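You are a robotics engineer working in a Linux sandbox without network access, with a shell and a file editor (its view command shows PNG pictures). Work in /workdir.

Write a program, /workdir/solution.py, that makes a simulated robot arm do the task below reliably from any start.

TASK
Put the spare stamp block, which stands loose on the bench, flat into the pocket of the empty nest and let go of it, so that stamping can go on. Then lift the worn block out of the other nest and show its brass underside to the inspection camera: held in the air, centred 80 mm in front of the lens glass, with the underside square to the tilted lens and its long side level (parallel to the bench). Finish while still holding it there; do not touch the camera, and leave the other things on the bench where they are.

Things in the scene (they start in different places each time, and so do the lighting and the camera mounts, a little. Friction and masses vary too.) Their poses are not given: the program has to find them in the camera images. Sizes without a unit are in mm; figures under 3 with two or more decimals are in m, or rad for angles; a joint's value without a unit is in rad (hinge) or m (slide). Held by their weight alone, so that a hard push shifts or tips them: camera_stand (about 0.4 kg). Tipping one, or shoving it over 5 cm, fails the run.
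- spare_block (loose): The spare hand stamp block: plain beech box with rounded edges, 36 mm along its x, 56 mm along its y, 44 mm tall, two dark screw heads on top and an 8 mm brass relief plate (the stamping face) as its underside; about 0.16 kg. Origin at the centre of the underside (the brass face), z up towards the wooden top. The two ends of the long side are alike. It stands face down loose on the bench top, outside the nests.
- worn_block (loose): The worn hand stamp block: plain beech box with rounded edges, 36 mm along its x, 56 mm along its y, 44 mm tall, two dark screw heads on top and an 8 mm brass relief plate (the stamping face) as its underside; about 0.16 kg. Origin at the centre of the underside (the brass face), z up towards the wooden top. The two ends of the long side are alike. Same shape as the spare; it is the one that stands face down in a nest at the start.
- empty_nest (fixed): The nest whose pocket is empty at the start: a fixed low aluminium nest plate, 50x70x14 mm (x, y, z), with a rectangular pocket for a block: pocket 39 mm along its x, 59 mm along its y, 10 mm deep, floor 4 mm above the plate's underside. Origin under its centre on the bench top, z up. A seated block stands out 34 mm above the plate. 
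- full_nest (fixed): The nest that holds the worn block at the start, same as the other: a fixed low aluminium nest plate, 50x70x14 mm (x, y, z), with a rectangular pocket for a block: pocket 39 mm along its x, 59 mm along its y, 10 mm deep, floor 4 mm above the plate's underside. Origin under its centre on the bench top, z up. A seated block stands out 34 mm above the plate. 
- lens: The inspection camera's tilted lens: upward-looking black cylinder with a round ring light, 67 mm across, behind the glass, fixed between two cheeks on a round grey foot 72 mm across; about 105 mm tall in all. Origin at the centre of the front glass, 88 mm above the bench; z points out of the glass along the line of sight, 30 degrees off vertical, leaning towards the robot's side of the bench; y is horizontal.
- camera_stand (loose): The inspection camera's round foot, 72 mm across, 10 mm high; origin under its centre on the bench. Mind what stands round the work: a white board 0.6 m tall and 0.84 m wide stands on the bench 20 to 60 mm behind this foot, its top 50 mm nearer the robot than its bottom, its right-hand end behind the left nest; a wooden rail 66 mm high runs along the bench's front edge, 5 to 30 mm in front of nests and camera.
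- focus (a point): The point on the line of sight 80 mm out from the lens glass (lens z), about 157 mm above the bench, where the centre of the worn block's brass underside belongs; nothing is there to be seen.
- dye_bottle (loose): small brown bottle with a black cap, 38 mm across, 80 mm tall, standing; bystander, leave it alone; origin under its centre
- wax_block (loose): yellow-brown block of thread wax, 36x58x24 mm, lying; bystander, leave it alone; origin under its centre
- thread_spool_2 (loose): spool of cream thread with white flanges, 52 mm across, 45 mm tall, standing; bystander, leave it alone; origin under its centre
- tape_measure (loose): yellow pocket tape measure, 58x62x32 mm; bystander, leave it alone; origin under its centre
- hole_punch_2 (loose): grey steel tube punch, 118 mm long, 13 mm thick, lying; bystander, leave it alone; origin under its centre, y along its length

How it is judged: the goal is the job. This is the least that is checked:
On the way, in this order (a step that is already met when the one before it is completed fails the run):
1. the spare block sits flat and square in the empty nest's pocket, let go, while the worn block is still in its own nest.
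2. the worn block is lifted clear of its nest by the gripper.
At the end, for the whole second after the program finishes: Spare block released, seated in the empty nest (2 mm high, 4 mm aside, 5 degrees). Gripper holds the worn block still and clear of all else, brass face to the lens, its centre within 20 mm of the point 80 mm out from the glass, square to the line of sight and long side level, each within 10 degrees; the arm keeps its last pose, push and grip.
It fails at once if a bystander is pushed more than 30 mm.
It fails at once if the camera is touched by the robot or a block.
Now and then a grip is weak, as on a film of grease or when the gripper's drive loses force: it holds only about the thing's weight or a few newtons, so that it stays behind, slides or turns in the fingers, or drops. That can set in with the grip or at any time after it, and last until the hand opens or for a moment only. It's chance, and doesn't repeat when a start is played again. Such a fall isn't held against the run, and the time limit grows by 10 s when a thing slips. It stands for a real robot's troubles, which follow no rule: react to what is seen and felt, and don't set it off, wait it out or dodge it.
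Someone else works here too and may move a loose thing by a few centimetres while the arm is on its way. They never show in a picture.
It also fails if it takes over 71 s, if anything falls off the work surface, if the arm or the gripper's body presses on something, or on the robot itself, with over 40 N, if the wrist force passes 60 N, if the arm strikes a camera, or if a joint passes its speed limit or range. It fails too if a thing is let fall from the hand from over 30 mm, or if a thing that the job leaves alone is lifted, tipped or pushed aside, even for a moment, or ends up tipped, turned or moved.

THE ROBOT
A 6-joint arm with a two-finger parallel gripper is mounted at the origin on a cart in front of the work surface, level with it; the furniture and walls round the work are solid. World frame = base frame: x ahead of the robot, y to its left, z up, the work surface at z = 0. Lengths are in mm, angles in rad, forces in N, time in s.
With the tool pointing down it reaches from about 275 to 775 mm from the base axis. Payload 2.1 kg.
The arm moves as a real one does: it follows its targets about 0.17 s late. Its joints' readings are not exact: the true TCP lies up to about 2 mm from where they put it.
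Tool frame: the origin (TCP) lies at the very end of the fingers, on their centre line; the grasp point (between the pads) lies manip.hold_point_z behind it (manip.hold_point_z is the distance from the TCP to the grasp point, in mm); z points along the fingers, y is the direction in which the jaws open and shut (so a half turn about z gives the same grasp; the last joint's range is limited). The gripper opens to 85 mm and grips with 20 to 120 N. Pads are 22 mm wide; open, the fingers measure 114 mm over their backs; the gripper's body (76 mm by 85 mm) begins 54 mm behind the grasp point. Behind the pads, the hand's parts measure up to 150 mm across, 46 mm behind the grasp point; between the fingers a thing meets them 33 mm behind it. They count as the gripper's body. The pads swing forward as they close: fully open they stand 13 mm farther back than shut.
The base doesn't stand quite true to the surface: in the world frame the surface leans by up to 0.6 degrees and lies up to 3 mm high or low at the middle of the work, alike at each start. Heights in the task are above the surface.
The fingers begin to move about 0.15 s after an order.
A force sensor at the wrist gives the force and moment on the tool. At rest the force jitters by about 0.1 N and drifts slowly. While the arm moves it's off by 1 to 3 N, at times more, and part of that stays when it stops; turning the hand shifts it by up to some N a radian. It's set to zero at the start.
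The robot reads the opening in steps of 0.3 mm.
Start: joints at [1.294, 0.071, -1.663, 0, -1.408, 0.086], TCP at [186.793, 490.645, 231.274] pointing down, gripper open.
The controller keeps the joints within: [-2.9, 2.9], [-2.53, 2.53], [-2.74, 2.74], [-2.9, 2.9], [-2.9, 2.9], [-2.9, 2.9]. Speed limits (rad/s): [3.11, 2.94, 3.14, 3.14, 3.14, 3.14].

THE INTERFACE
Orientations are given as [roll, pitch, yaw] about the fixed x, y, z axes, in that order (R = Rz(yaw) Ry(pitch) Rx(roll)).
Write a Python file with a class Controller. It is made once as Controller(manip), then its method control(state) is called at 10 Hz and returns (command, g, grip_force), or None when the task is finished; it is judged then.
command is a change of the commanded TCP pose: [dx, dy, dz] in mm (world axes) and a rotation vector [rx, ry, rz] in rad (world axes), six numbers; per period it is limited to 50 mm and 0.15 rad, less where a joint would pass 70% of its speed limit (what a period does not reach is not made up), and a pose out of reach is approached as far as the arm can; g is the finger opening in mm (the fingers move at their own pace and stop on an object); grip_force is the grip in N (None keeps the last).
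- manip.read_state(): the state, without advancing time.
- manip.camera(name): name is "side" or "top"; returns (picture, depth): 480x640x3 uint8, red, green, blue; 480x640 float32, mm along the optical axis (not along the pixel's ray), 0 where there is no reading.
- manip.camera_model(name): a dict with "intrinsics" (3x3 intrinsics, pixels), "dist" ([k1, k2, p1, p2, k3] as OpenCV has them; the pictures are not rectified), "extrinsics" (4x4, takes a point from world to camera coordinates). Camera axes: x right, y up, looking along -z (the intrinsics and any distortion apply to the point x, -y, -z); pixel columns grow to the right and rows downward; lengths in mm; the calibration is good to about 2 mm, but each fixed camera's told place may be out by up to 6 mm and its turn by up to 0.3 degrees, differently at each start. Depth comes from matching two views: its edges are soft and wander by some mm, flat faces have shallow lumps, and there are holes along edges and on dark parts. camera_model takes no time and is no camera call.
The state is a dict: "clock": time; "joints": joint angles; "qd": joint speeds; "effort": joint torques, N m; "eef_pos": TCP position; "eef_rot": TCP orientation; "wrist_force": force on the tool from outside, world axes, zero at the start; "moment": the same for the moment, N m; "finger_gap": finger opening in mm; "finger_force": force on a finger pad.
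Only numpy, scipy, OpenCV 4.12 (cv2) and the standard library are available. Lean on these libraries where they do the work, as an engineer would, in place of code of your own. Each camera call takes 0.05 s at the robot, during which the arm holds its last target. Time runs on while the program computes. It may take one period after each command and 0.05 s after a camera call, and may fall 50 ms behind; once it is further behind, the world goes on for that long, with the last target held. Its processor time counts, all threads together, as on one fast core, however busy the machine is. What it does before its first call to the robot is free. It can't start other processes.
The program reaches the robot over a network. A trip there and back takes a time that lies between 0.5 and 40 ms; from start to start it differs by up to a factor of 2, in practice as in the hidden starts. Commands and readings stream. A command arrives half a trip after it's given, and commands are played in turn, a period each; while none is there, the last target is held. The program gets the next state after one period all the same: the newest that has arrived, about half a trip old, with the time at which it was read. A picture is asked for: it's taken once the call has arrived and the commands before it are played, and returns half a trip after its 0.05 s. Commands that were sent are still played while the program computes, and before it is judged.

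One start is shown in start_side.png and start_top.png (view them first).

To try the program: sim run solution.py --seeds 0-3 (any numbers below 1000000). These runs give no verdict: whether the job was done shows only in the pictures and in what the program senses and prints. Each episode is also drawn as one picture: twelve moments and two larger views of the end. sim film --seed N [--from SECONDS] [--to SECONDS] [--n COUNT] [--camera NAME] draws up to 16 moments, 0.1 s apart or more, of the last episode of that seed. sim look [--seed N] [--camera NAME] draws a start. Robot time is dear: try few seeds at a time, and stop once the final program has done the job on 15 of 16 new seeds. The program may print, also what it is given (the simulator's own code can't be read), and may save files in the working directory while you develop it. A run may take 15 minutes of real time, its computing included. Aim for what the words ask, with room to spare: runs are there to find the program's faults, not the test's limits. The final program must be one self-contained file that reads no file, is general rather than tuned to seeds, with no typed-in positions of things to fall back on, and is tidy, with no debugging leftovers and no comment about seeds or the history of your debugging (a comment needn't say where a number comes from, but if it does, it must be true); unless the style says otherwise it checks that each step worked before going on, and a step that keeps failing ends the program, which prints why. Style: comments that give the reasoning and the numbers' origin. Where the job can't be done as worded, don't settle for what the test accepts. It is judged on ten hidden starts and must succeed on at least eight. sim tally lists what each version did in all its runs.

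View /workdir/start_side.png

View /workdir/start_top.png

```bash
cd /workdir; ls -la; sim --help; sim run --help; sim look --help; sim film --help; nproc; python3 -V
```

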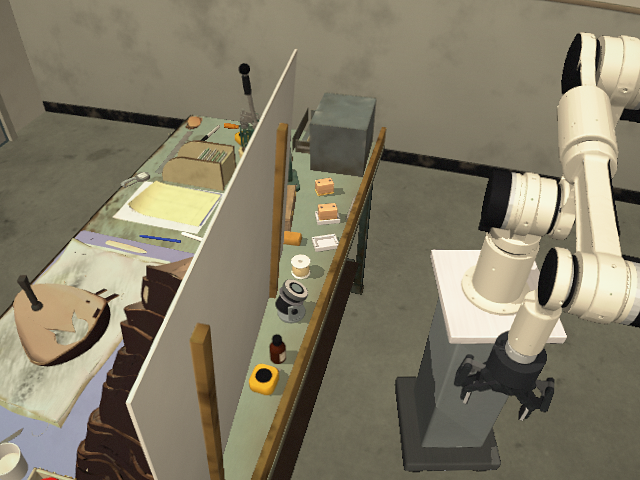

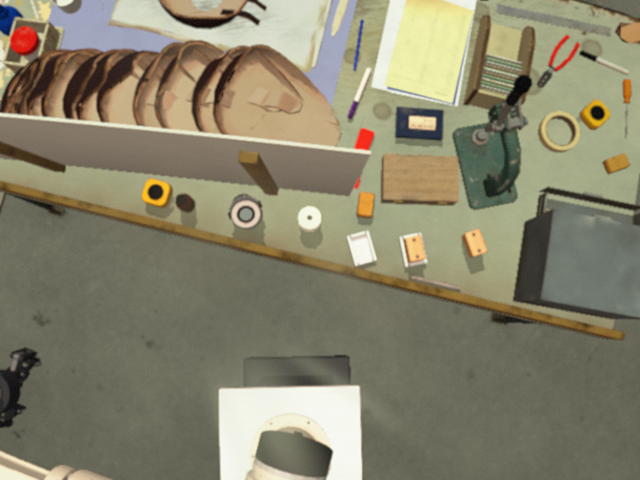

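```text
total 888
drwxr-xr-x  3 agent agent   4096 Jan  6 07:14 .
drwxr-xr-x 23 root  root    4096 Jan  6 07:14 ..
drwxr-xr-x  2 agent agent   4096 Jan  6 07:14 pics
-rw-r--r--  1 agent agent 444167 Jan  1  1970 start_side.png
-rw-r--r--  1 agent agent 449174 Jan  1  1970 start_top.png
usage: sim [-h] {run,look,film,tally} ...

positional arguments:
  {run,look,film,tally}

options:
  -h, --help            show this help message and exit
usage: sim run [-h] [--seeds SEEDS] [--film] program

positional arguments:
  program

options:
  -h, --help     show this help message and exit
  --seeds SEEDS
  --film
usage: sim look [-h] [--seed SEED] [--camera CAMERA]

options:
  -h, --help       show this help message and exit
  --seed SEED
  --camera CAMERA
usage: sim film [-h] [--seed SEED] [--from START] [--to STOP] [--n N]
                [--camera CAMERA]

options:
  -h, --help       show this help message and exit
  --seed SEED
  --from START
  --to STOP
  --n N
  --camera CAMERA
4
Python 3.13.15
```

```bash
cd /workdir; mkdir -p data; cat > dump.py <<'E'
import numpy as np, pickle, time, os
class Controller:
    def __init__(s, manip):
        s.m=manip
        print([a for a in dir(manip) if not a.startswith('_')], manip.hold_point_z)
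    def control(s, st):
        d={'st':st}
        for n in ('top','side'):
            d[n]=[s.m.camera(n) for _ in range(4)]
            d[n+'_m']=s.m.camera_model(n)
        print(st, s.m.read_state()['clock'], d['top_m'], d['side_m'])
        k=len(os.listdir('/workdir/data'))
        pickle.dump(d,open('/workdir/data/d%02d.pkl'%k,'wb'))
        print(k)
        return None
E
time sim run dump.py --seeds 0-5; ls data pics
```

```text
seed 0: ran (1.76 s)
  peaks (forces smoothed over 0.04 s; joint_speed as a share of its limit): {'wrist_N': 0.03, 'joint_speed': 0.0}
  printed:
    ['Unreachable', 'camera', 'camera_model', 'hold_point_z', 'read_state'] 18.700000000000003
    {'clock': 0.0, 'joints': array([ 1.29349123e+00,  7.06261382e-02, -1.66373610e+00,  7.01356282e-05,
           -1.40770720e+00,  8.64849863e-02]), 'qd': array([ 2.71311329e-04, -3.59868308e-04, -5.91375451e-04, -7.39136116e-04,
           -8.35333520e-04, -1.13660995e-05]), 'effort': array([ 2.04226177e-01, -2.78749764e+01,  2.13743370e+01, -8.31443358e-01,
           -1.17319392e-02,  2.25746172e-02]), 'eef_pos': array([186.72588762, 490.47490567, 231.03925759]), 'eef_rot': array([-3.14156490e+00,  4.80982520e-04,  1.20699485e+00]), 'wrist_force': array([0., 0., 0.]), 'moment': array([-4.39764178e-05, -6.18762248e-04,  3.74295719e-04]), 'finger_force': 0.0, 'finger_gap': 85.425} 0.4583 {'intrinsics': array([[630.07773243,   0.        , 314.37420303],
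           [  0.        , 630.07773243, 236.93766646],
           [  0.        ,   0.        ,   1.        ]]), 'dist': array([-0.13654609,  0.        ,  0.        ,  0.        ,  0.        ]), 'extrinsics': array([[ 2.64490836e-03, -9.99996388e-01, -4.77968625e-04,
            -4.87113790e+01],
           [ 9.91618588e-01,  2.56100824e-03,  1.29174369e-01,
            -5.06866783e+02],
           [-1.29172679e-01, -8.15616942e-04,  9.91621780e-01,
            -1.36586106e+03],
           [ 0.00000000e+00,  0.00000000e+00,  0.00000000e+00,
             1.00000000e+00]])} {'intrinsics': array([[498.59185071,   0.        , 311.66688246],
           [  0.        , 498.59185071, 241.54756662],
           [  0.        ,   0.        ,   1.        ]]), 'dist': array([-0.10169567,  0.        ,  0.        ,  0.        ,  0.        ]), 'extrinsics': array([[-9.99834420e-01,  8.51354011e-03, -1.60826754e-02,
             4.78632370e+02],
           [-1.77147475e-02, -6.57509689e-01,  7.53237809e-01,
            -1.29214653e+02],
           [-4.16179460e-03,  7.53397988e-01,  6.57551633e-01,
            -1.34421132e+03],
           [ 0.00000000e+00,  0.00000000e+00,  0.00000000e+00,
             1.00000000e+00]])}
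    2
seed 1: ran (1.73 s)
  peaks (forces smoothed over 0.04 s; joint_speed as a share of its limit): {'wrist_N': 0.03, 'joint_speed': 0.0}
  printed:
    ['Unreachable', 'camera', 'camera_model', 'hold_point_z', 'read_state'] 18.700000000000003
    {'clock': 0.0, 'joints': array([ 1.29349827e+00,  7.06325927e-02, -1.66374593e+00,  6.31251579e-05,
           -1.40770521e+00,  8.65036152e-02]), 'qd': array([-2.25782293e-04, -9.45197313e-06, -4.85353951e-04, -4.69879467e-04,
            5.47922864e-04,  6.15851895e-04]), 'effort': array([  0.21646795, -27.94900239,  21.40227702,  -0.82305983,
             0.05064943,   0.05256362]), 'eef_pos': array([186.7235804 , 490.47208294, 231.03136066]), 'eef_rot': array([-3.14157303e+00,  4.94618893e-04,  1.20698440e+00]), 'wrist_force': array([0., 0., 0.]), 'moment': array([0.00717181, 0.00478093, 0.00270242]), 'finger_force': 0.0, 'finger_gap': 85.425} 0.4333 {'intrinsics': array([[630.07773243,   0.        , 314.37420303],
           [  0.        , 630.07773243, 236.93766646],
           [  0.        ,   0.        ,   1.        ]]), 'dist': array([-0.13654609,  0.        ,  0.        ,  0.        ,  0.        ]), 'extrinsics': array([[-1.92526629e-02, -9.99812304e-01,  2.16605056e-03,
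            -5.59827619e+01],
           [ 9.94314919e-01, -1.89197917e-02,  1.04784936e-01,
            -4.73695820e+02],
           [-1.04724287e-01,  4.17112543e-03,  9.94492547e-01,
            -1.37316268e+03],
           [ 0.00000000e+00,  0.00000000e+00,  0.00000000e+00,
             1.00000000e+00]])} {'intrinsics': array([[498.59185071,   0.        , 311.66688246],
           [  0.        , 498.59185071, 241.54756662],
           [  0.        ,   0.        ,   1.        ]]), 'dist': array([-0.10169567,  0.        ,  0.        ,  0.        ,  0.        ]), 'extrinsics': array([[-9.99601398e-01,  2.52888770e-02, -1.25506323e-02,
             4.77123443e+02],
           [-2.62175872e-02, -6.66594490e-01,  7.44959344e-01,
            -1.22268102e+02],
           [ 1.04730029e-02,  7.44991449e-01,  6.66991797e-01,
            -1.37209070e+03],
           [ 0.00000000e+00,  0.00000000e+00,  0.00000000e+00,
             1.00000000e+00]])}
    0
seed 2: ran (1.74 s)
  peaks (forces smoothed over 0.04 s; joint_speed as a share of its limit): {'wrist_N': 0.03, 'joint_speed': 0.0}
  printed:
    ['Unreachable', 'camera', 'camera_model', 'hold_point_z', 'read_state'] 18.700000000000003
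    {'clock': 0.0, 'joints': array([ 1.29350775e+00,  7.06328338e-02, -1.66374140e+00,  6.94788554e-05,
           -1.40771287e+00,  8.65092655e-02]), 'qd': array([-0.00031542, -0.00045826,  0.00058561, -0.0001806 ,  0.00019961,
           -0.00053993]), 'effort': array([ 2.04428974e-01, -2.79987635e+01,  2.13721309e+01, -8.32568742e-01,
           -6.60959207e-03, -4.06702853e-02]), 'eef_pos': array([186.71678718, 490.47372469, 231.03315496]), 'eef_rot': array([-3.14156708e+00,  4.98521976e-04,  1.20698720e+00]), 'wrist_force': array([0., 0., 0.]), 'moment': array([-0.0001101 ,  0.00104191,  0.0007857 ]), 'finger_force': 0.0, 'finger_gap': 85.425} 0.4417 {'intrinsics': array([[630.07773243,   0.        , 314.37420303],
           [  0.        , 630.07773243, 236.93766646],
           [  0.        ,   0.        ,   1.        ]]), 'dist': array([-0.13654609,  0.        ,  0.        ,  0.        ,  0.        ]), 'extrinsics': array([[-2.92170601e-02, -9.99532958e-01, -8.95705441e-03,
            -4.47132650e+01],
           [ 9.91646622e-01, -3.01104613e-02,  1.25420638e-01,
            -4.92727590e+02],
           [-1.25631762e-01, -5.21781044e-03,  9.92063221e-01,
            -1.39378081e+03],
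           [ 0.00000000e+00,  0.00000000e+00,  0.00000000e+00,
             1.00000000e+00]])} {'intrinsics': array([[498.59185071,   0.        , 311.66688246],
           [  0.        , 498.59185071, 241.54756662],
           [  0.        ,   0.        ,   1.        ]]), 'dist': array([-0.10169567,  0.        ,  0.        ,  0.        ,  0.        ]), 'extrinsics': array([[-9.99562040e-01,  1.46203625e-02, -2.57288463e-02,
             5.05408130e+02],
           [-2.88731033e-02, -6.72395666e-01,  7.39628564e-01,
            -1.09812834e+02],
           [-6.48632706e-03,  7.40047508e-01,  6.72523318e-01,
            -1.35776798e+03],
           [ 0.00000000e+00,  0.00000000e+00,  0.00000000e+00,
             1.00000000e+00]])}
    3
seed 3: ran (1.75 s)
  peaks (forces smoothed over 0.04 s; joint_speed as a share of its limit): {'wrist_N': 0.03, 'joint_speed': 0.0}
  printed:
    ['Unreachable', 'camera', 'camera_model', 'hold_point_z', 'read_state'] 18.700000000000003
    {'clock': 0.0, 'joints': array([ 1.29350092e+00,  7.06315665e-02, -1.66374843e+00,  6.86784756e-05,
           -1.40769573e+00,  8.64999042e-02]), 'qd': array([-4.33805686e-04,  2.22992121e-04,  2.07155606e-04, -3.75114164e-05,
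           -3.77959961e-04, -3.71123075e-04]), 'effort': array([ 1.57180699e-01, -2.80823670e+01,  2.13594131e+01, -7.69235380e-01,
            2.00294061e-02, -8.10165358e-03]), 'eef_pos': array([186.72114177, 490.47504479, 231.03035147]), 'eef_rot': array([-3.14156688e+00,  4.87121643e-04,  1.20698986e+00]), 'wrist_force': array([0., 0., 0.]), 'moment': array([-0.00564596,  0.00088431,  0.00430406]), 'finger_force': 0.0, 'finger_gap': 85.425} 0.45 {'intrinsics': array([[630.07773243,   0.        , 314.37420303],
           [  0.        , 630.07773243, 236.93766646],
           [  0.        ,   0.        ,   1.        ]]), 'dist': array([-0.13654609,  0.        ,  0.        ,  0.        ,  0.        ]), 'extrinsics': array([[-1.24196776e-02, -9.99902034e-01, -6.45548338e-03,
            -5.38509097e+01],
           [ 9.93608231e-01, -1.30653939e-02,  1.12124836e-01,
            -4.87633452e+02],
           [-1.12198195e-01, -5.02166710e-03,  9.93673159e-01,
            -1.39362270e+03],
           [ 0.00000000e+00,  0.00000000e+00,  0.00000000e+00,
             1.00000000e+00]])} {'intrinsics': array([[498.59185071,   0.        , 311.66688246],
           [  0.        , 498.59185071, 241.54756662],
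           [  0.        ,   0.        ,   1.        ]]), 'dist': array([-0.10169567,  0.        ,  0.        ,  0.        ,  0.        ]), 'extrinsics': array([[-9.99439389e-01, -3.09255326e-02,  1.28264901e-02,
             4.85530947e+02],
           [ 3.03438995e-02, -6.74820100e-01,  7.37358177e-01,
            -1.32893588e+02],
           [-1.41476209e-02,  7.37334011e-01,  6.75380190e-01,
            -1.35054302e+03],
           [ 0.00000000e+00,  0.00000000e+00,  0.00000000e+00,
             1.00000000e+00]])}
    1
seed 4: ran (1.74 s)
  peaks (forces smoothed over 0.04 s; joint_speed as a share of its limit): {'wrist_N': 0.03, 'joint_speed': 0.0}
  printed:
    ['Unreachable', 'camera', 'camera_model', 'hold_point_z', 'read_state'] 18.700000000000003
    {'clock': 0.0, 'joints': array([ 1.29349993e+00,  7.06328892e-02, -1.66374339e+00,  7.43257601e-05,
           -1.40770374e+00,  8.64994241e-02]), 'qd': array([-1.66713663e-04,  3.40516233e-05, -7.59759093e-05, -7.60828654e-04,
           -5.67732731e-04,  1.59625788e-04]), 'effort': array([  0.19458399, -28.04256396,  21.35916023,  -0.8101821 ,
            -0.05709514,  -0.03089783]), 'eef_pos': array([186.71971048, 490.47470689, 231.03187507]), 'eef_rot': array([-3.14156170e+00,  4.91873976e-04,  1.20698843e+00]), 'wrist_force': array([0., 0., 0.]), 'moment': array([ 0.00100155, -0.00187323,  0.00876581]), 'finger_force': 0.0, 'finger_gap': 85.425} 0.4417 {'intrinsics': array([[630.07773243,   0.        , 314.37420303],
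           [  0.        , 630.07773243, 236.93766646],
           [  0.        ,   0.        ,   1.        ]]), 'dist': array([-0.13654609,  0.        ,  0.        ,  0.        ,  0.        ]), 'extrinsics': array([[-3.27926603e-02, -9.99459878e-01,  2.14320266e-03,
            -5.32181372e+01],
           [ 9.90828483e-01, -3.22280650e-02,  1.31226020e-01,
            -5.12575097e+02],
           [-1.31086071e-01,  6.42679654e-03,  9.91350159e-01,
            -1.35632023e+03],
           [ 0.00000000e+00,  0.00000000e+00,  0.00000000e+00,
             1.00000000e+00]])} {'intrinsics': array([[498.59185071,   0.        , 311.66688246],
           [  0.        , 498.59185071, 241.54756662],
           [  0.        ,   0.        ,   1.        ]]), 'dist': array([-0.10169567,  0.        ,  0.        ,  0.        ,  0.        ]), 'extrinsics': array([[-9.99391655e-01, -3.16712222e-02,  1.46031770e-02,
             4.91482713e+02],
           [ 3.18596008e-02, -6.58738486e-01,  7.51697129e-01,
            -1.63914992e+02],
           [-1.41874921e-02,  7.51705089e-01,  6.59346778e-01,
            -1.35998421e+03],
           [ 0.00000000e+00,  0.00000000e+00,  0.00000000e+00,
             1.00000000e+00]])}
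    5
seed 5: ran (1.76 s)
  peaks (forces smoothed over 0.04 s; joint_speed as a share of its limit): {'wrist_N': 0.03, 'joint_speed': 0.0}
  printed:
    ['Unreachable', 'camera', 'camera_model', 'hold_point_z', 'read_state'] 18.700000000000003
    {'clock': 0.0, 'joints': array([ 1.29350145e+00,  7.06254213e-02, -1.66374522e+00,  5.79381269e-05,
           -1.40770240e+00,  8.64905745e-02]), 'qd': array([ 1.07179723e-04,  6.22476909e-04, -2.21965249e-04, -1.08155004e-03,
           -1.44070840e-05, -2.26683673e-05]), 'effort': array([ 2.00167883e-01, -2.81460283e+01,  2.13026173e+01, -7.84162982e-01,
           -7.22465157e-02,  2.62756893e-02]), 'eef_pos': array([186.72406965, 490.47383092, 231.03573985]), 'eef_rot': array([-3.14157720e+00,  4.83528370e-04,  1.20700146e+00]), 'wrist_force': array([0., 0., 0.]), 'moment': array([-0.00843613, -0.00296708, -0.00071972]), 'finger_force': 0.0, 'finger_gap': 85.425} 0.4583 {'intrinsics': array([[630.07773243,   0.        , 314.37420303],
           [  0.        , 630.07773243, 236.93766646],
           [  0.        ,   0.        ,   1.        ]]), 'dist': array([-0.13654609,  0.        ,  0.        ,  0.        ,  0.        ]), 'extrinsics': array([[-1.97739642e-02, -9.99803925e-01, -1.04937006e-03,
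            -5.33721400e+01],
           [ 9.90395097e-01, -1.97315135e-02,  1.36851085e-01,
            -4.98162212e+02],
           [-1.36844958e-01,  1.66679749e-03,  9.90591076e-01,
            -1.38673321e+03],
           [ 0.00000000e+00,  0.00000000e+00,  0.00000000e+00,
             1.00000000e+00]])} {'intrinsics': array([[498.59185071,   0.        , 311.66688246],
           [  0.        , 498.59185071, 241.54756662],
           [  0.        ,   0.        ,   1.        ]]), 'dist': array([-0.10169567,  0.        ,  0.        ,  0.        ,  0.        ]), 'extrinsics': array([[-9.98890111e-01,  4.11847346e-02, -2.28552958e-02,
             4.83579793e+02],
           [-4.46875845e-02, -6.75306826e-01,  7.36181846e-01,
            -9.22856541e+01],
           [ 1.48851167e-02,  7.36386113e-01,  6.76397757e-01,
            -1.35893929e+03],
           [ 0.00000000e+00,  0.00000000e+00,  0.00000000e+00,
             1.00000000e+00]])}
    4
6 run
data:
d00.pkl
d01.pkl
d02.pkl
d03.pkl
d04.pkl
d05.pkl

pics:

real	0m20.328s
user	0m0.029s
sys	0m0.005s
```

```bash
cd /workdir; cat > v1.py <<'E'
import pickle,numpy as np,cv2,glob
def ortho(img,m,z,x0=250,x1=750,y0=-550,y1=400,s=1.5):
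    X,Y=np.meshgrid(np.arange(x1,x0,-1/s),np.arange(y1,y0,-1/s),indexing='ij')
    P=np.stack([X,Y,np.full_like(X,z)],-1).reshape(-1,3)
    c=(P@m['extrinsics'][:3,:3].T+m['extrinsics'][:3,3])*[1,-1,-1]
    uv=cv2.projectPoints(c,np.zeros(3),np.zeros(3),m['intrinsics'],m['dist'])[0].reshape(*X.shape,2).astype('f4')
    return cv2.remap(img,uv[...,0],uv[...,1],cv2.INTER_CUBIC)
if __name__=='__main__':
  ims=[]
  for f in sorted(glob.glob('data/d*.pkl')):
    d=pickle.load(open(f,'rb'))
    ims.append(ortho(d['top'][0][0],d['top_m'],20,x0=300,x1=680)[...,::-1])
  cv2.imwrite('a.png',np.vstack(ims[:3]));cv2.imwrite('b.png',np.vstack(ims[3:]))
E
python3 v1.py; python3 -c "import matplotlib" ; pip list 2>/dev/null
```

View /workdir/a.png

View /workdir/b.png

```text
Traceback (most recent call last):
  File "<string>", line 1, in <module>
    import matplotlib
ModuleNotFoundError: No module named 'matplotlib'
```

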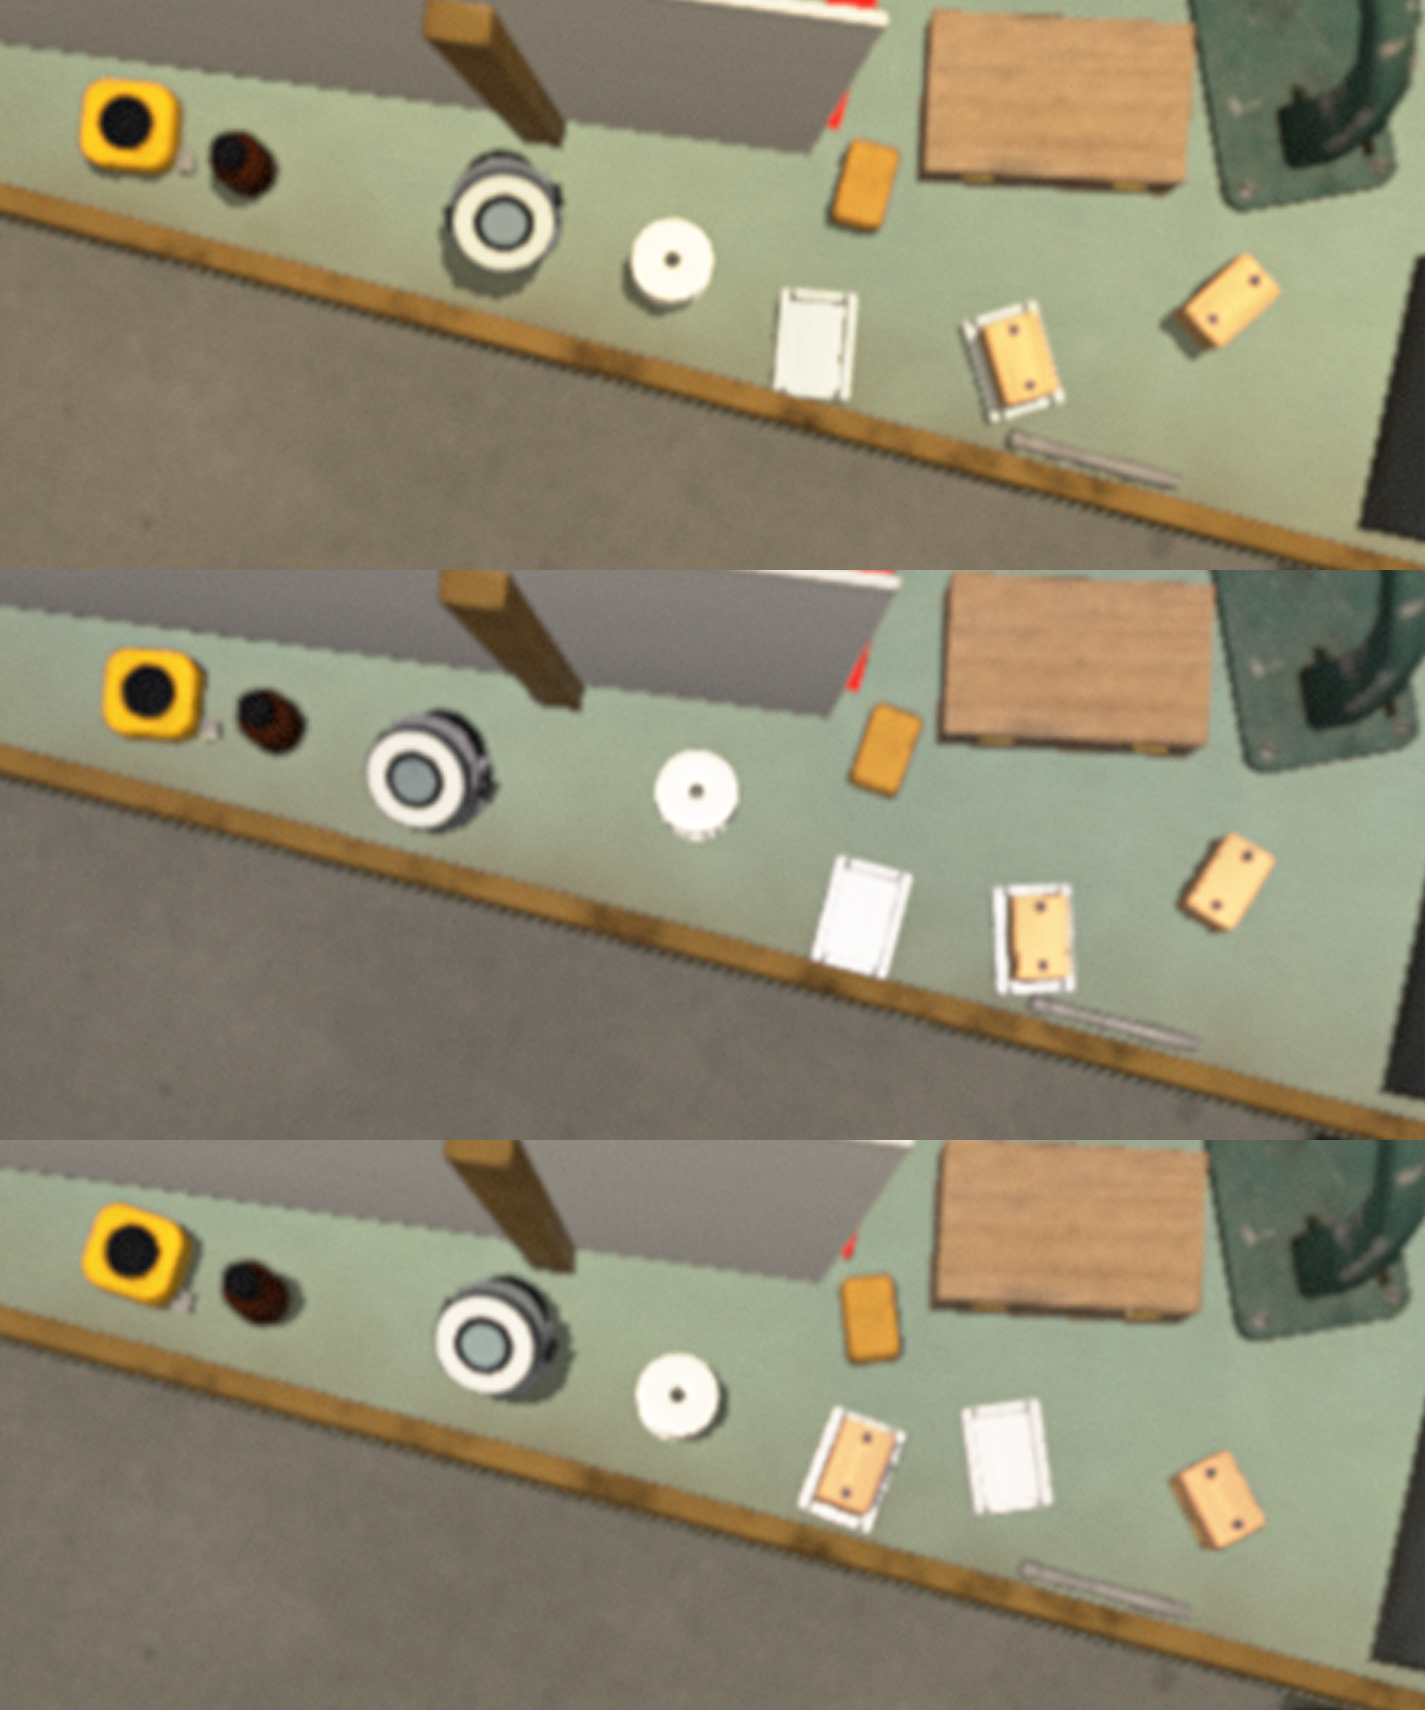

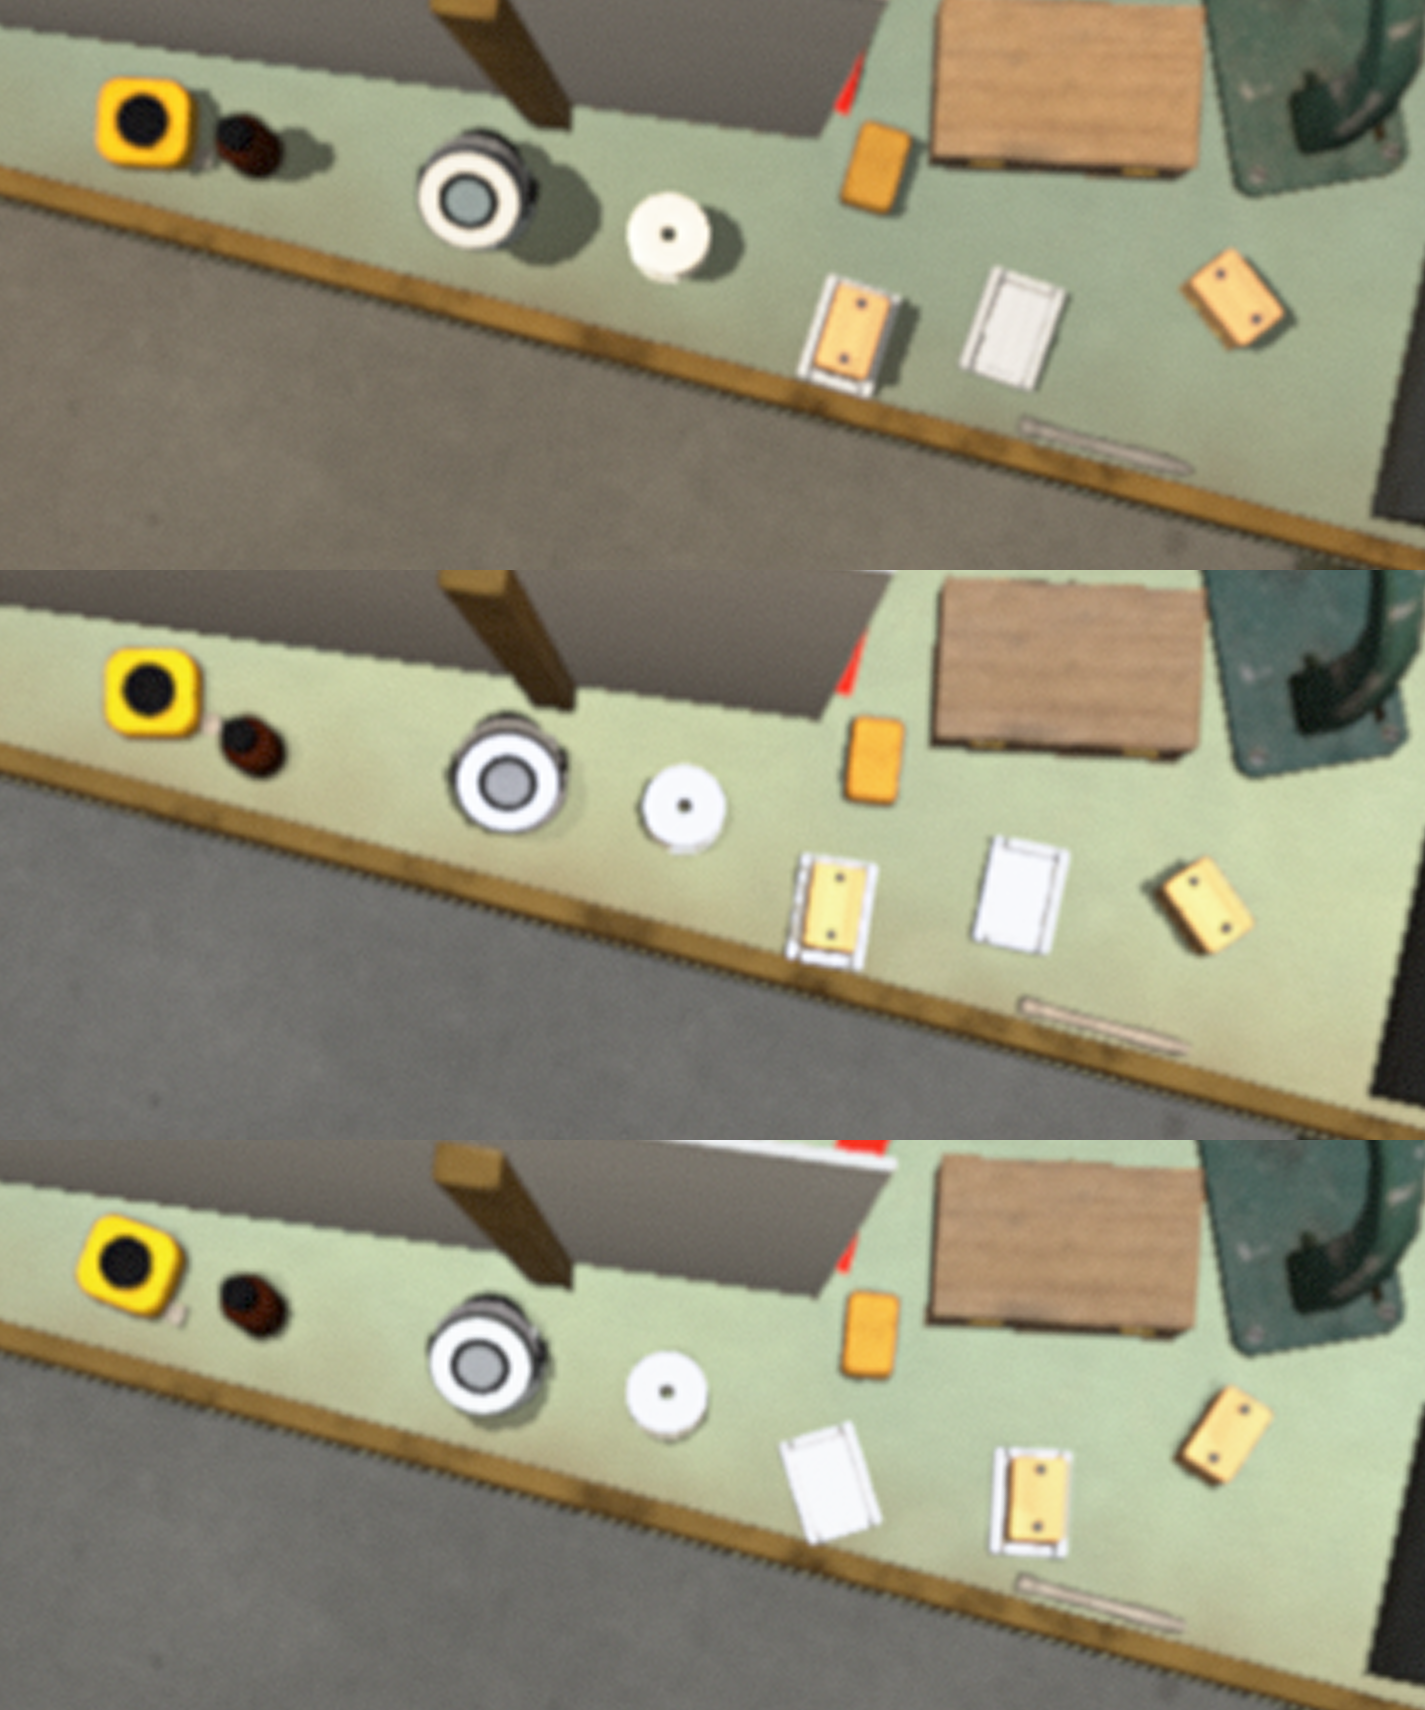

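```bash
cd /workdir; cat > v2.py <<'E'
import pickle,numpy as np,cv2,glob
def cloud(dep,m):
    v,u=np.mgrid[:480,:640]
    n=cv2.undistortPointsIter(np.stack([u,v],-1).reshape(-1,1,2).astype('f8'),m['intrinsics'],m['dist'],None,None,(3,20,1e-9)).reshape(480,640,2)
    c=np.dstack([n[...,0]*dep,-n[...,1]*dep,-dep])
    E=np.linalg.inv(m['extrinsics'])
    P=c@E[:3,:3].T+E[:3,3]; P[dep==0]=np.nan
    return P
if __name__=='__main__':
  rows=[];rs=[]
  for f in sorted(glob.glob('data/d*.pkl'))[:3]:
    d=pickle.load(open(f,'rb'))
    for n,sl,out,k in (('top',np.s_[170:300,200:540],rows,4),('side',np.s_[160:340,250:370],rs,4)):
      P=cloud(d[n][0][1],d[n+'_m']); P2=cloud(d[n][1][1],d[n+'_m'])
      print(n,np.linalg.inv(d[n+'_m']['extrinsics'])[:3,3],'temporal',np.nanmedian(abs(P-P2)[sl][...,2]), np.std(d[n][0][0].astype(float)-d[n][1][0]))
      h=cv2.applyColorMap(np.clip((np.nan_to_num(P[...,2])+15)*2.2,0,255).astype('u1'),cv2.COLORMAP_TURBO); h[np.isnan(P[...,2])]=0
      a=[cv2.resize(x[sl],None,fx=k,fy=k,interpolation=cv2.INTER_NEAREST) for x in (d[n][0][0][...,::-1],h)]
      out.append(np.vstack(a))
  cv2.imwrite('a.png',np.vstack(rows[:2]));cv2.imwrite('b.png',np.hstack(rs))
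E
python3 v2.py
```

View /workdir/a.png

View /workdir/b.png

```text
top [ 326.12152141  -59.20684665 1415.35749931] temporal 4.139778247060576 2.094604218007463
side [ 488.09759578  928.62667828 1012.24620656] temporal 3.574756835581354 1.5739780443439675
top [ 327.48584885  -67.21506654 1439.13365467] temporal 4.267327816619627 2.131961303124886
side [ 470.18429186  921.13734131 1003.89251752] temporal 3.5514186742786364 1.6076933382968193
top [ 326.3154287   -48.52713249 1419.86848879] temporal 4.037625474854281 2.0985773856934786
side [470.66978172 923.69136405 988.91540148] temporal 3.3348611365404395 1.5839603192778198
```

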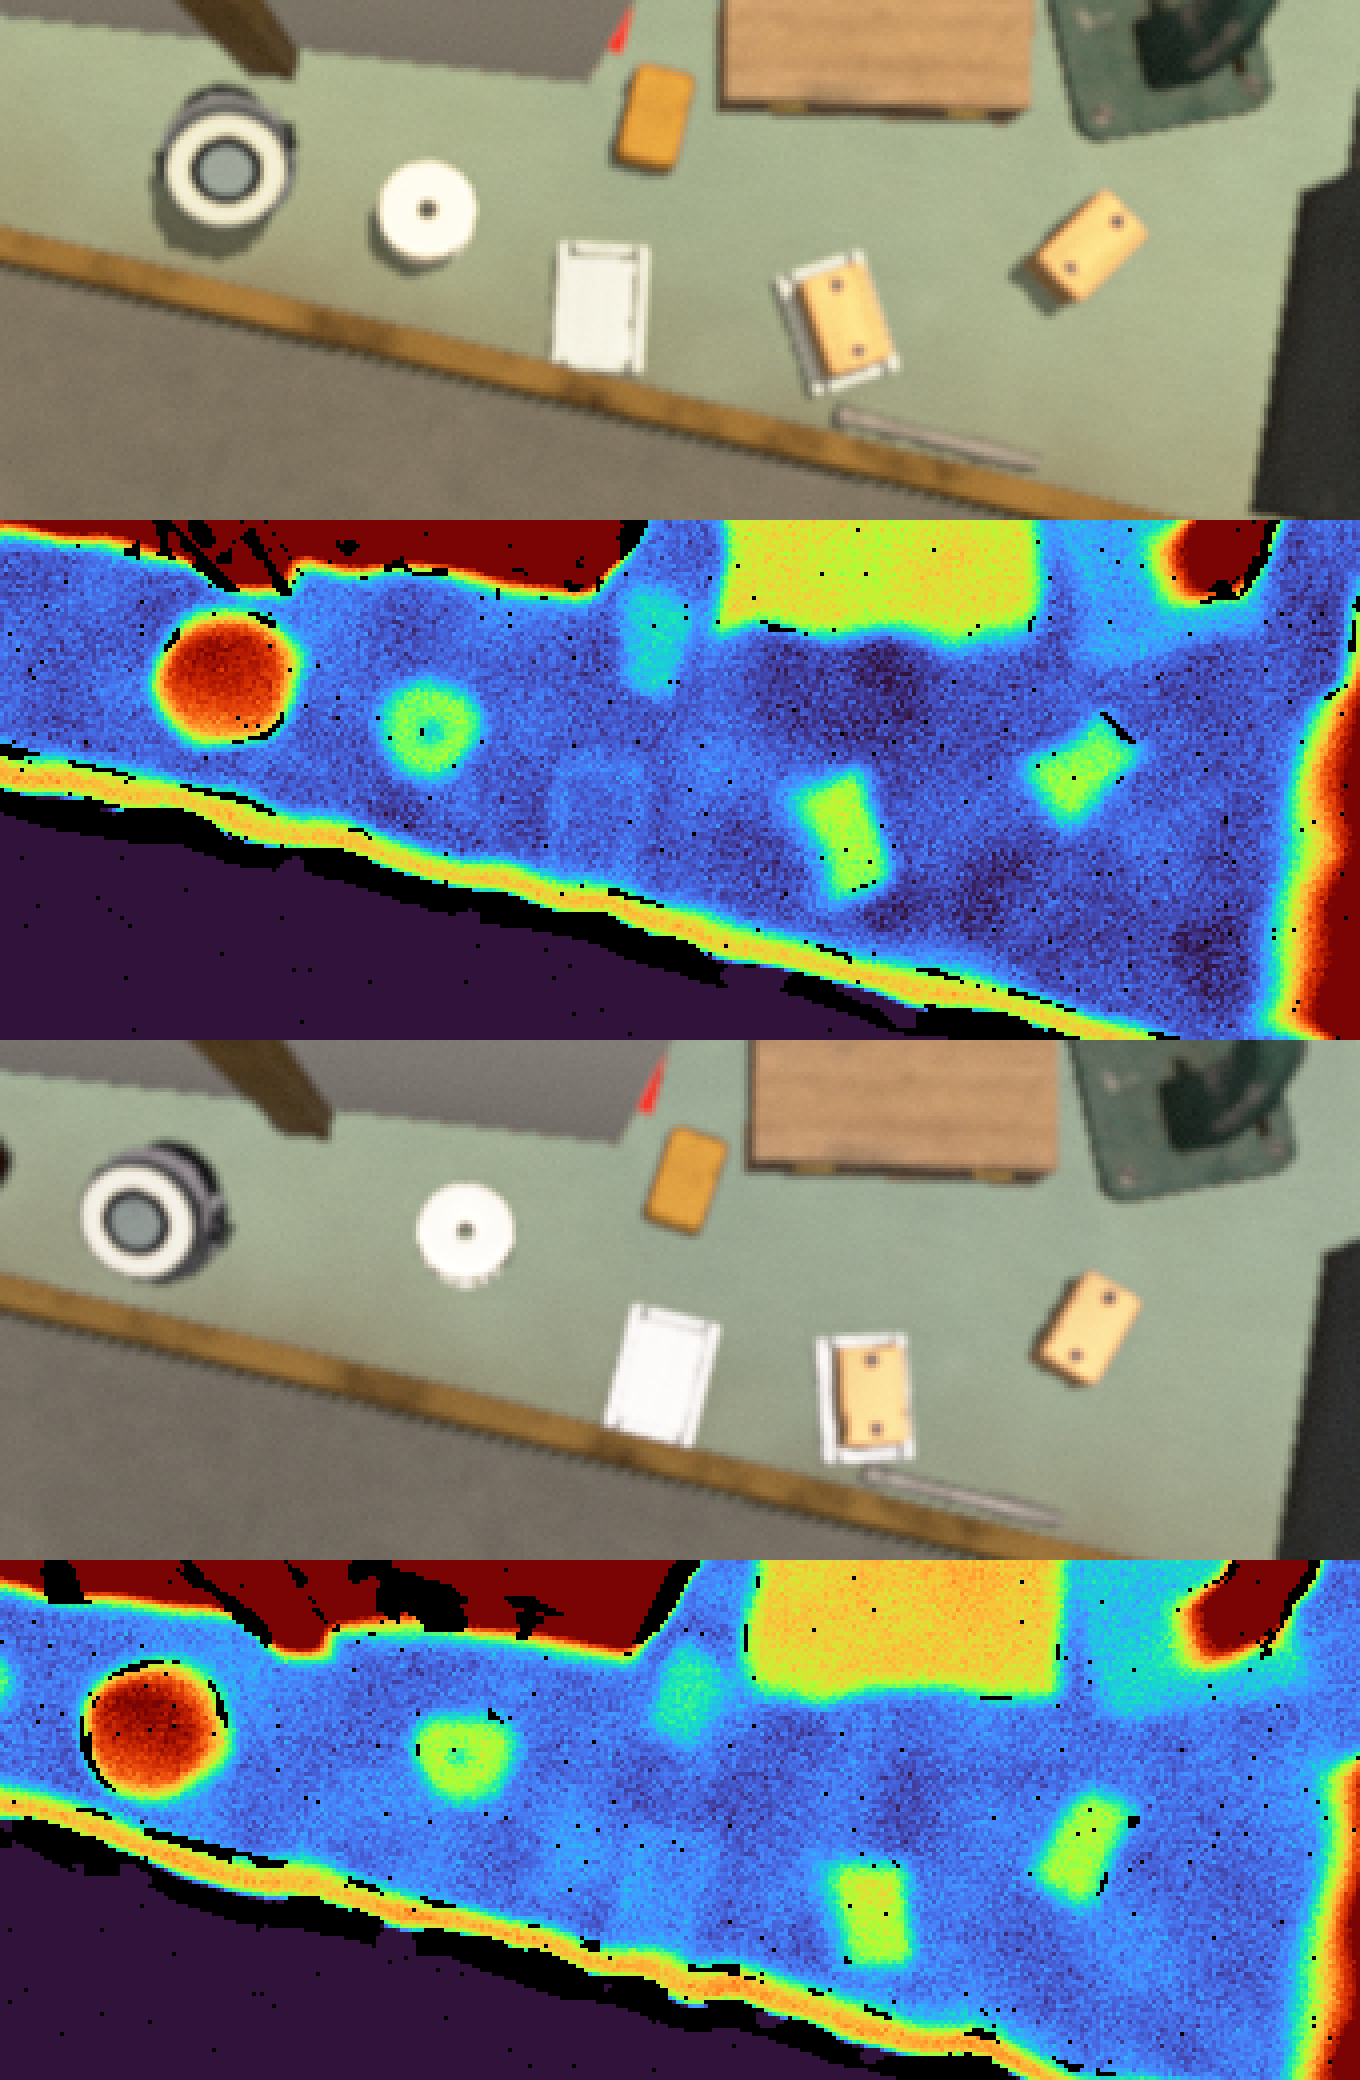

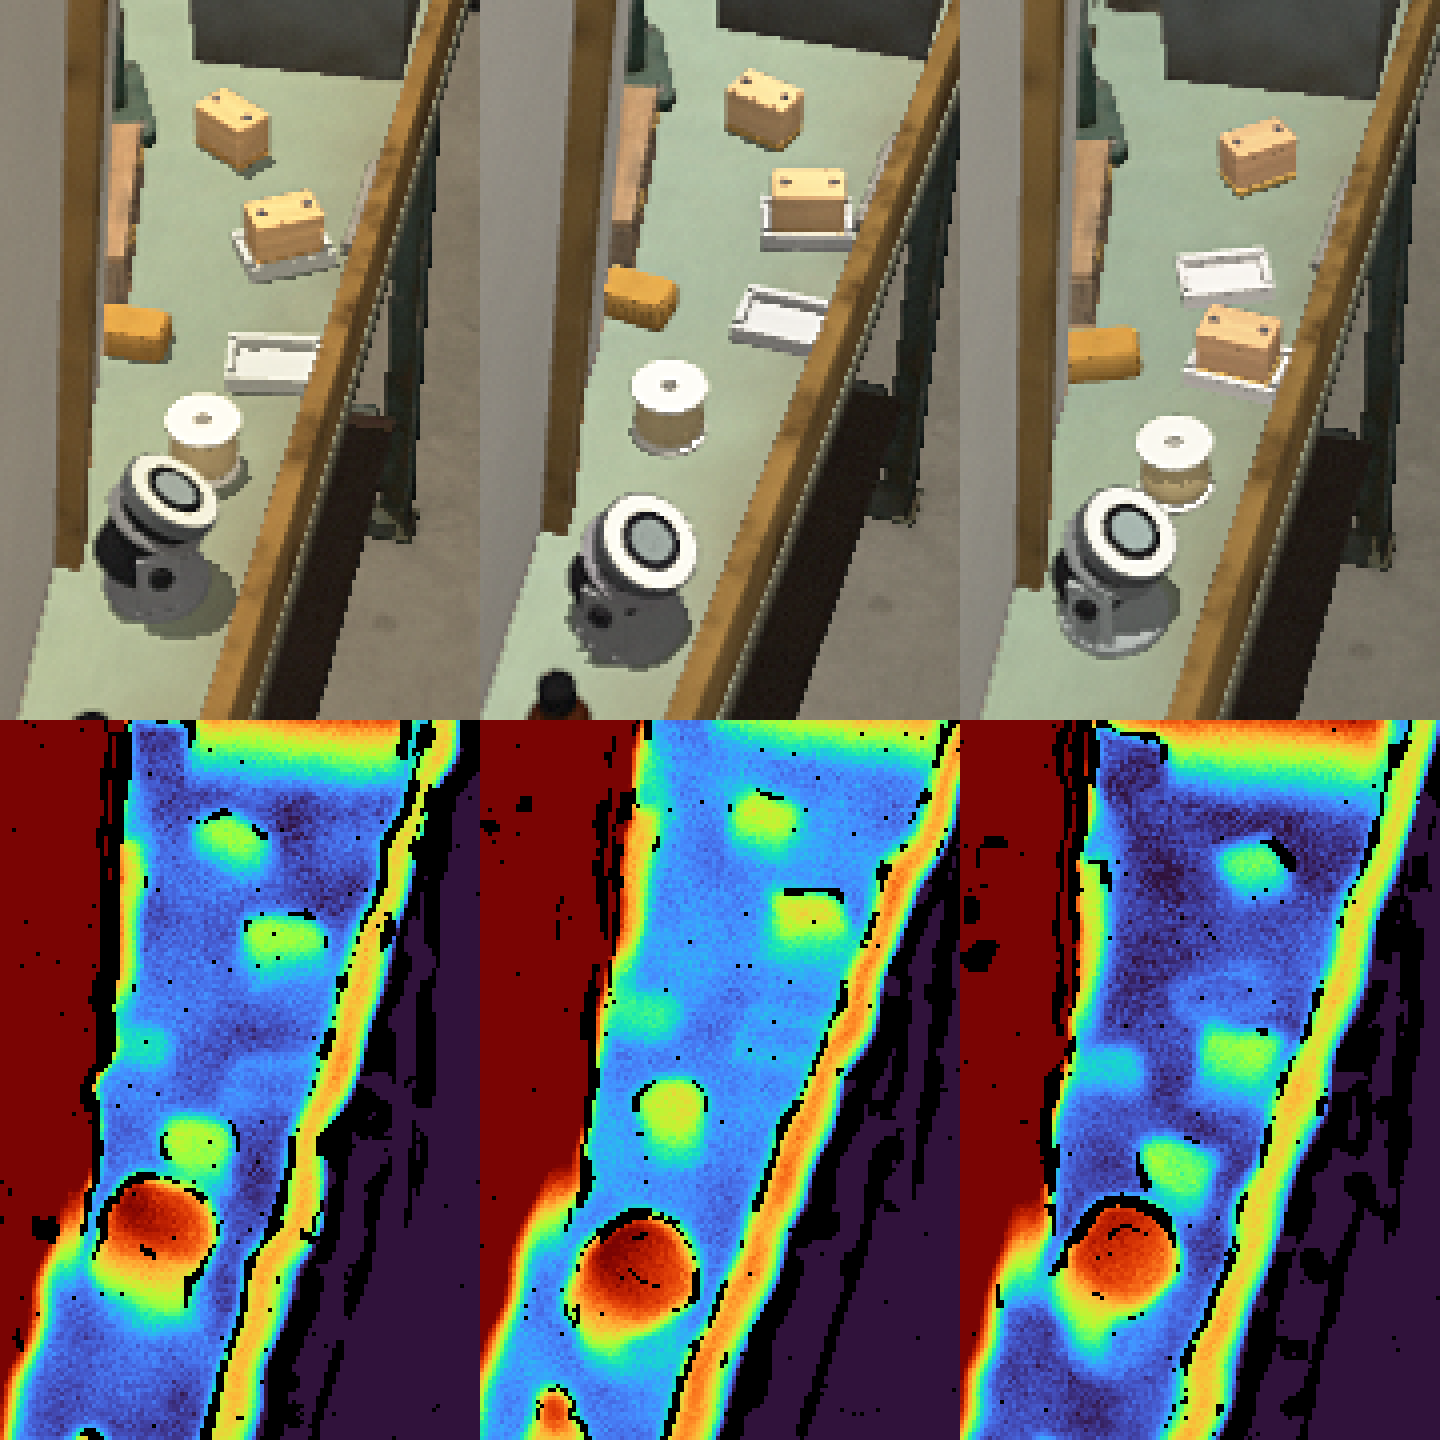

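```bash
cd /workdir; for s in $(seq 10 25); do sim look --seed $s --camera top; done | tail -3; for s in $(seq 10 25); do sim look --seed $s --camera side; done | tail -1; ls pics; sim tally
```

```text
picture: /workdir/pics/look_14.png
picture: /workdir/pics/look_15.png
picture: /workdir/pics/look_16.png
picture: /workdir/pics/look_32.png
look_1.png
look_10.png
look_11.png
look_12.png
look_13.png
look_14.png
look_15.png
look_16.png
look_17.png
look_18.png
look_19.png
look_2.png
look_20.png
look_21.png
look_22.png
look_23.png
look_24.png
look_25.png
look_26.png
look_27.png
look_28.png
look_29.png
look_3.png
look_30.png
look_31.png
look_32.png
look_4.png
look_5.png
look_6.png
look_7.png
look_8.png
look_9.png
version 1, dump.py: 6 runs, on seeds 0-5; peak wrist force 0 N, highest fall 0 mm, largest shift of a thing to be left alone 0 mm
The program as it stands hasn't run.
```

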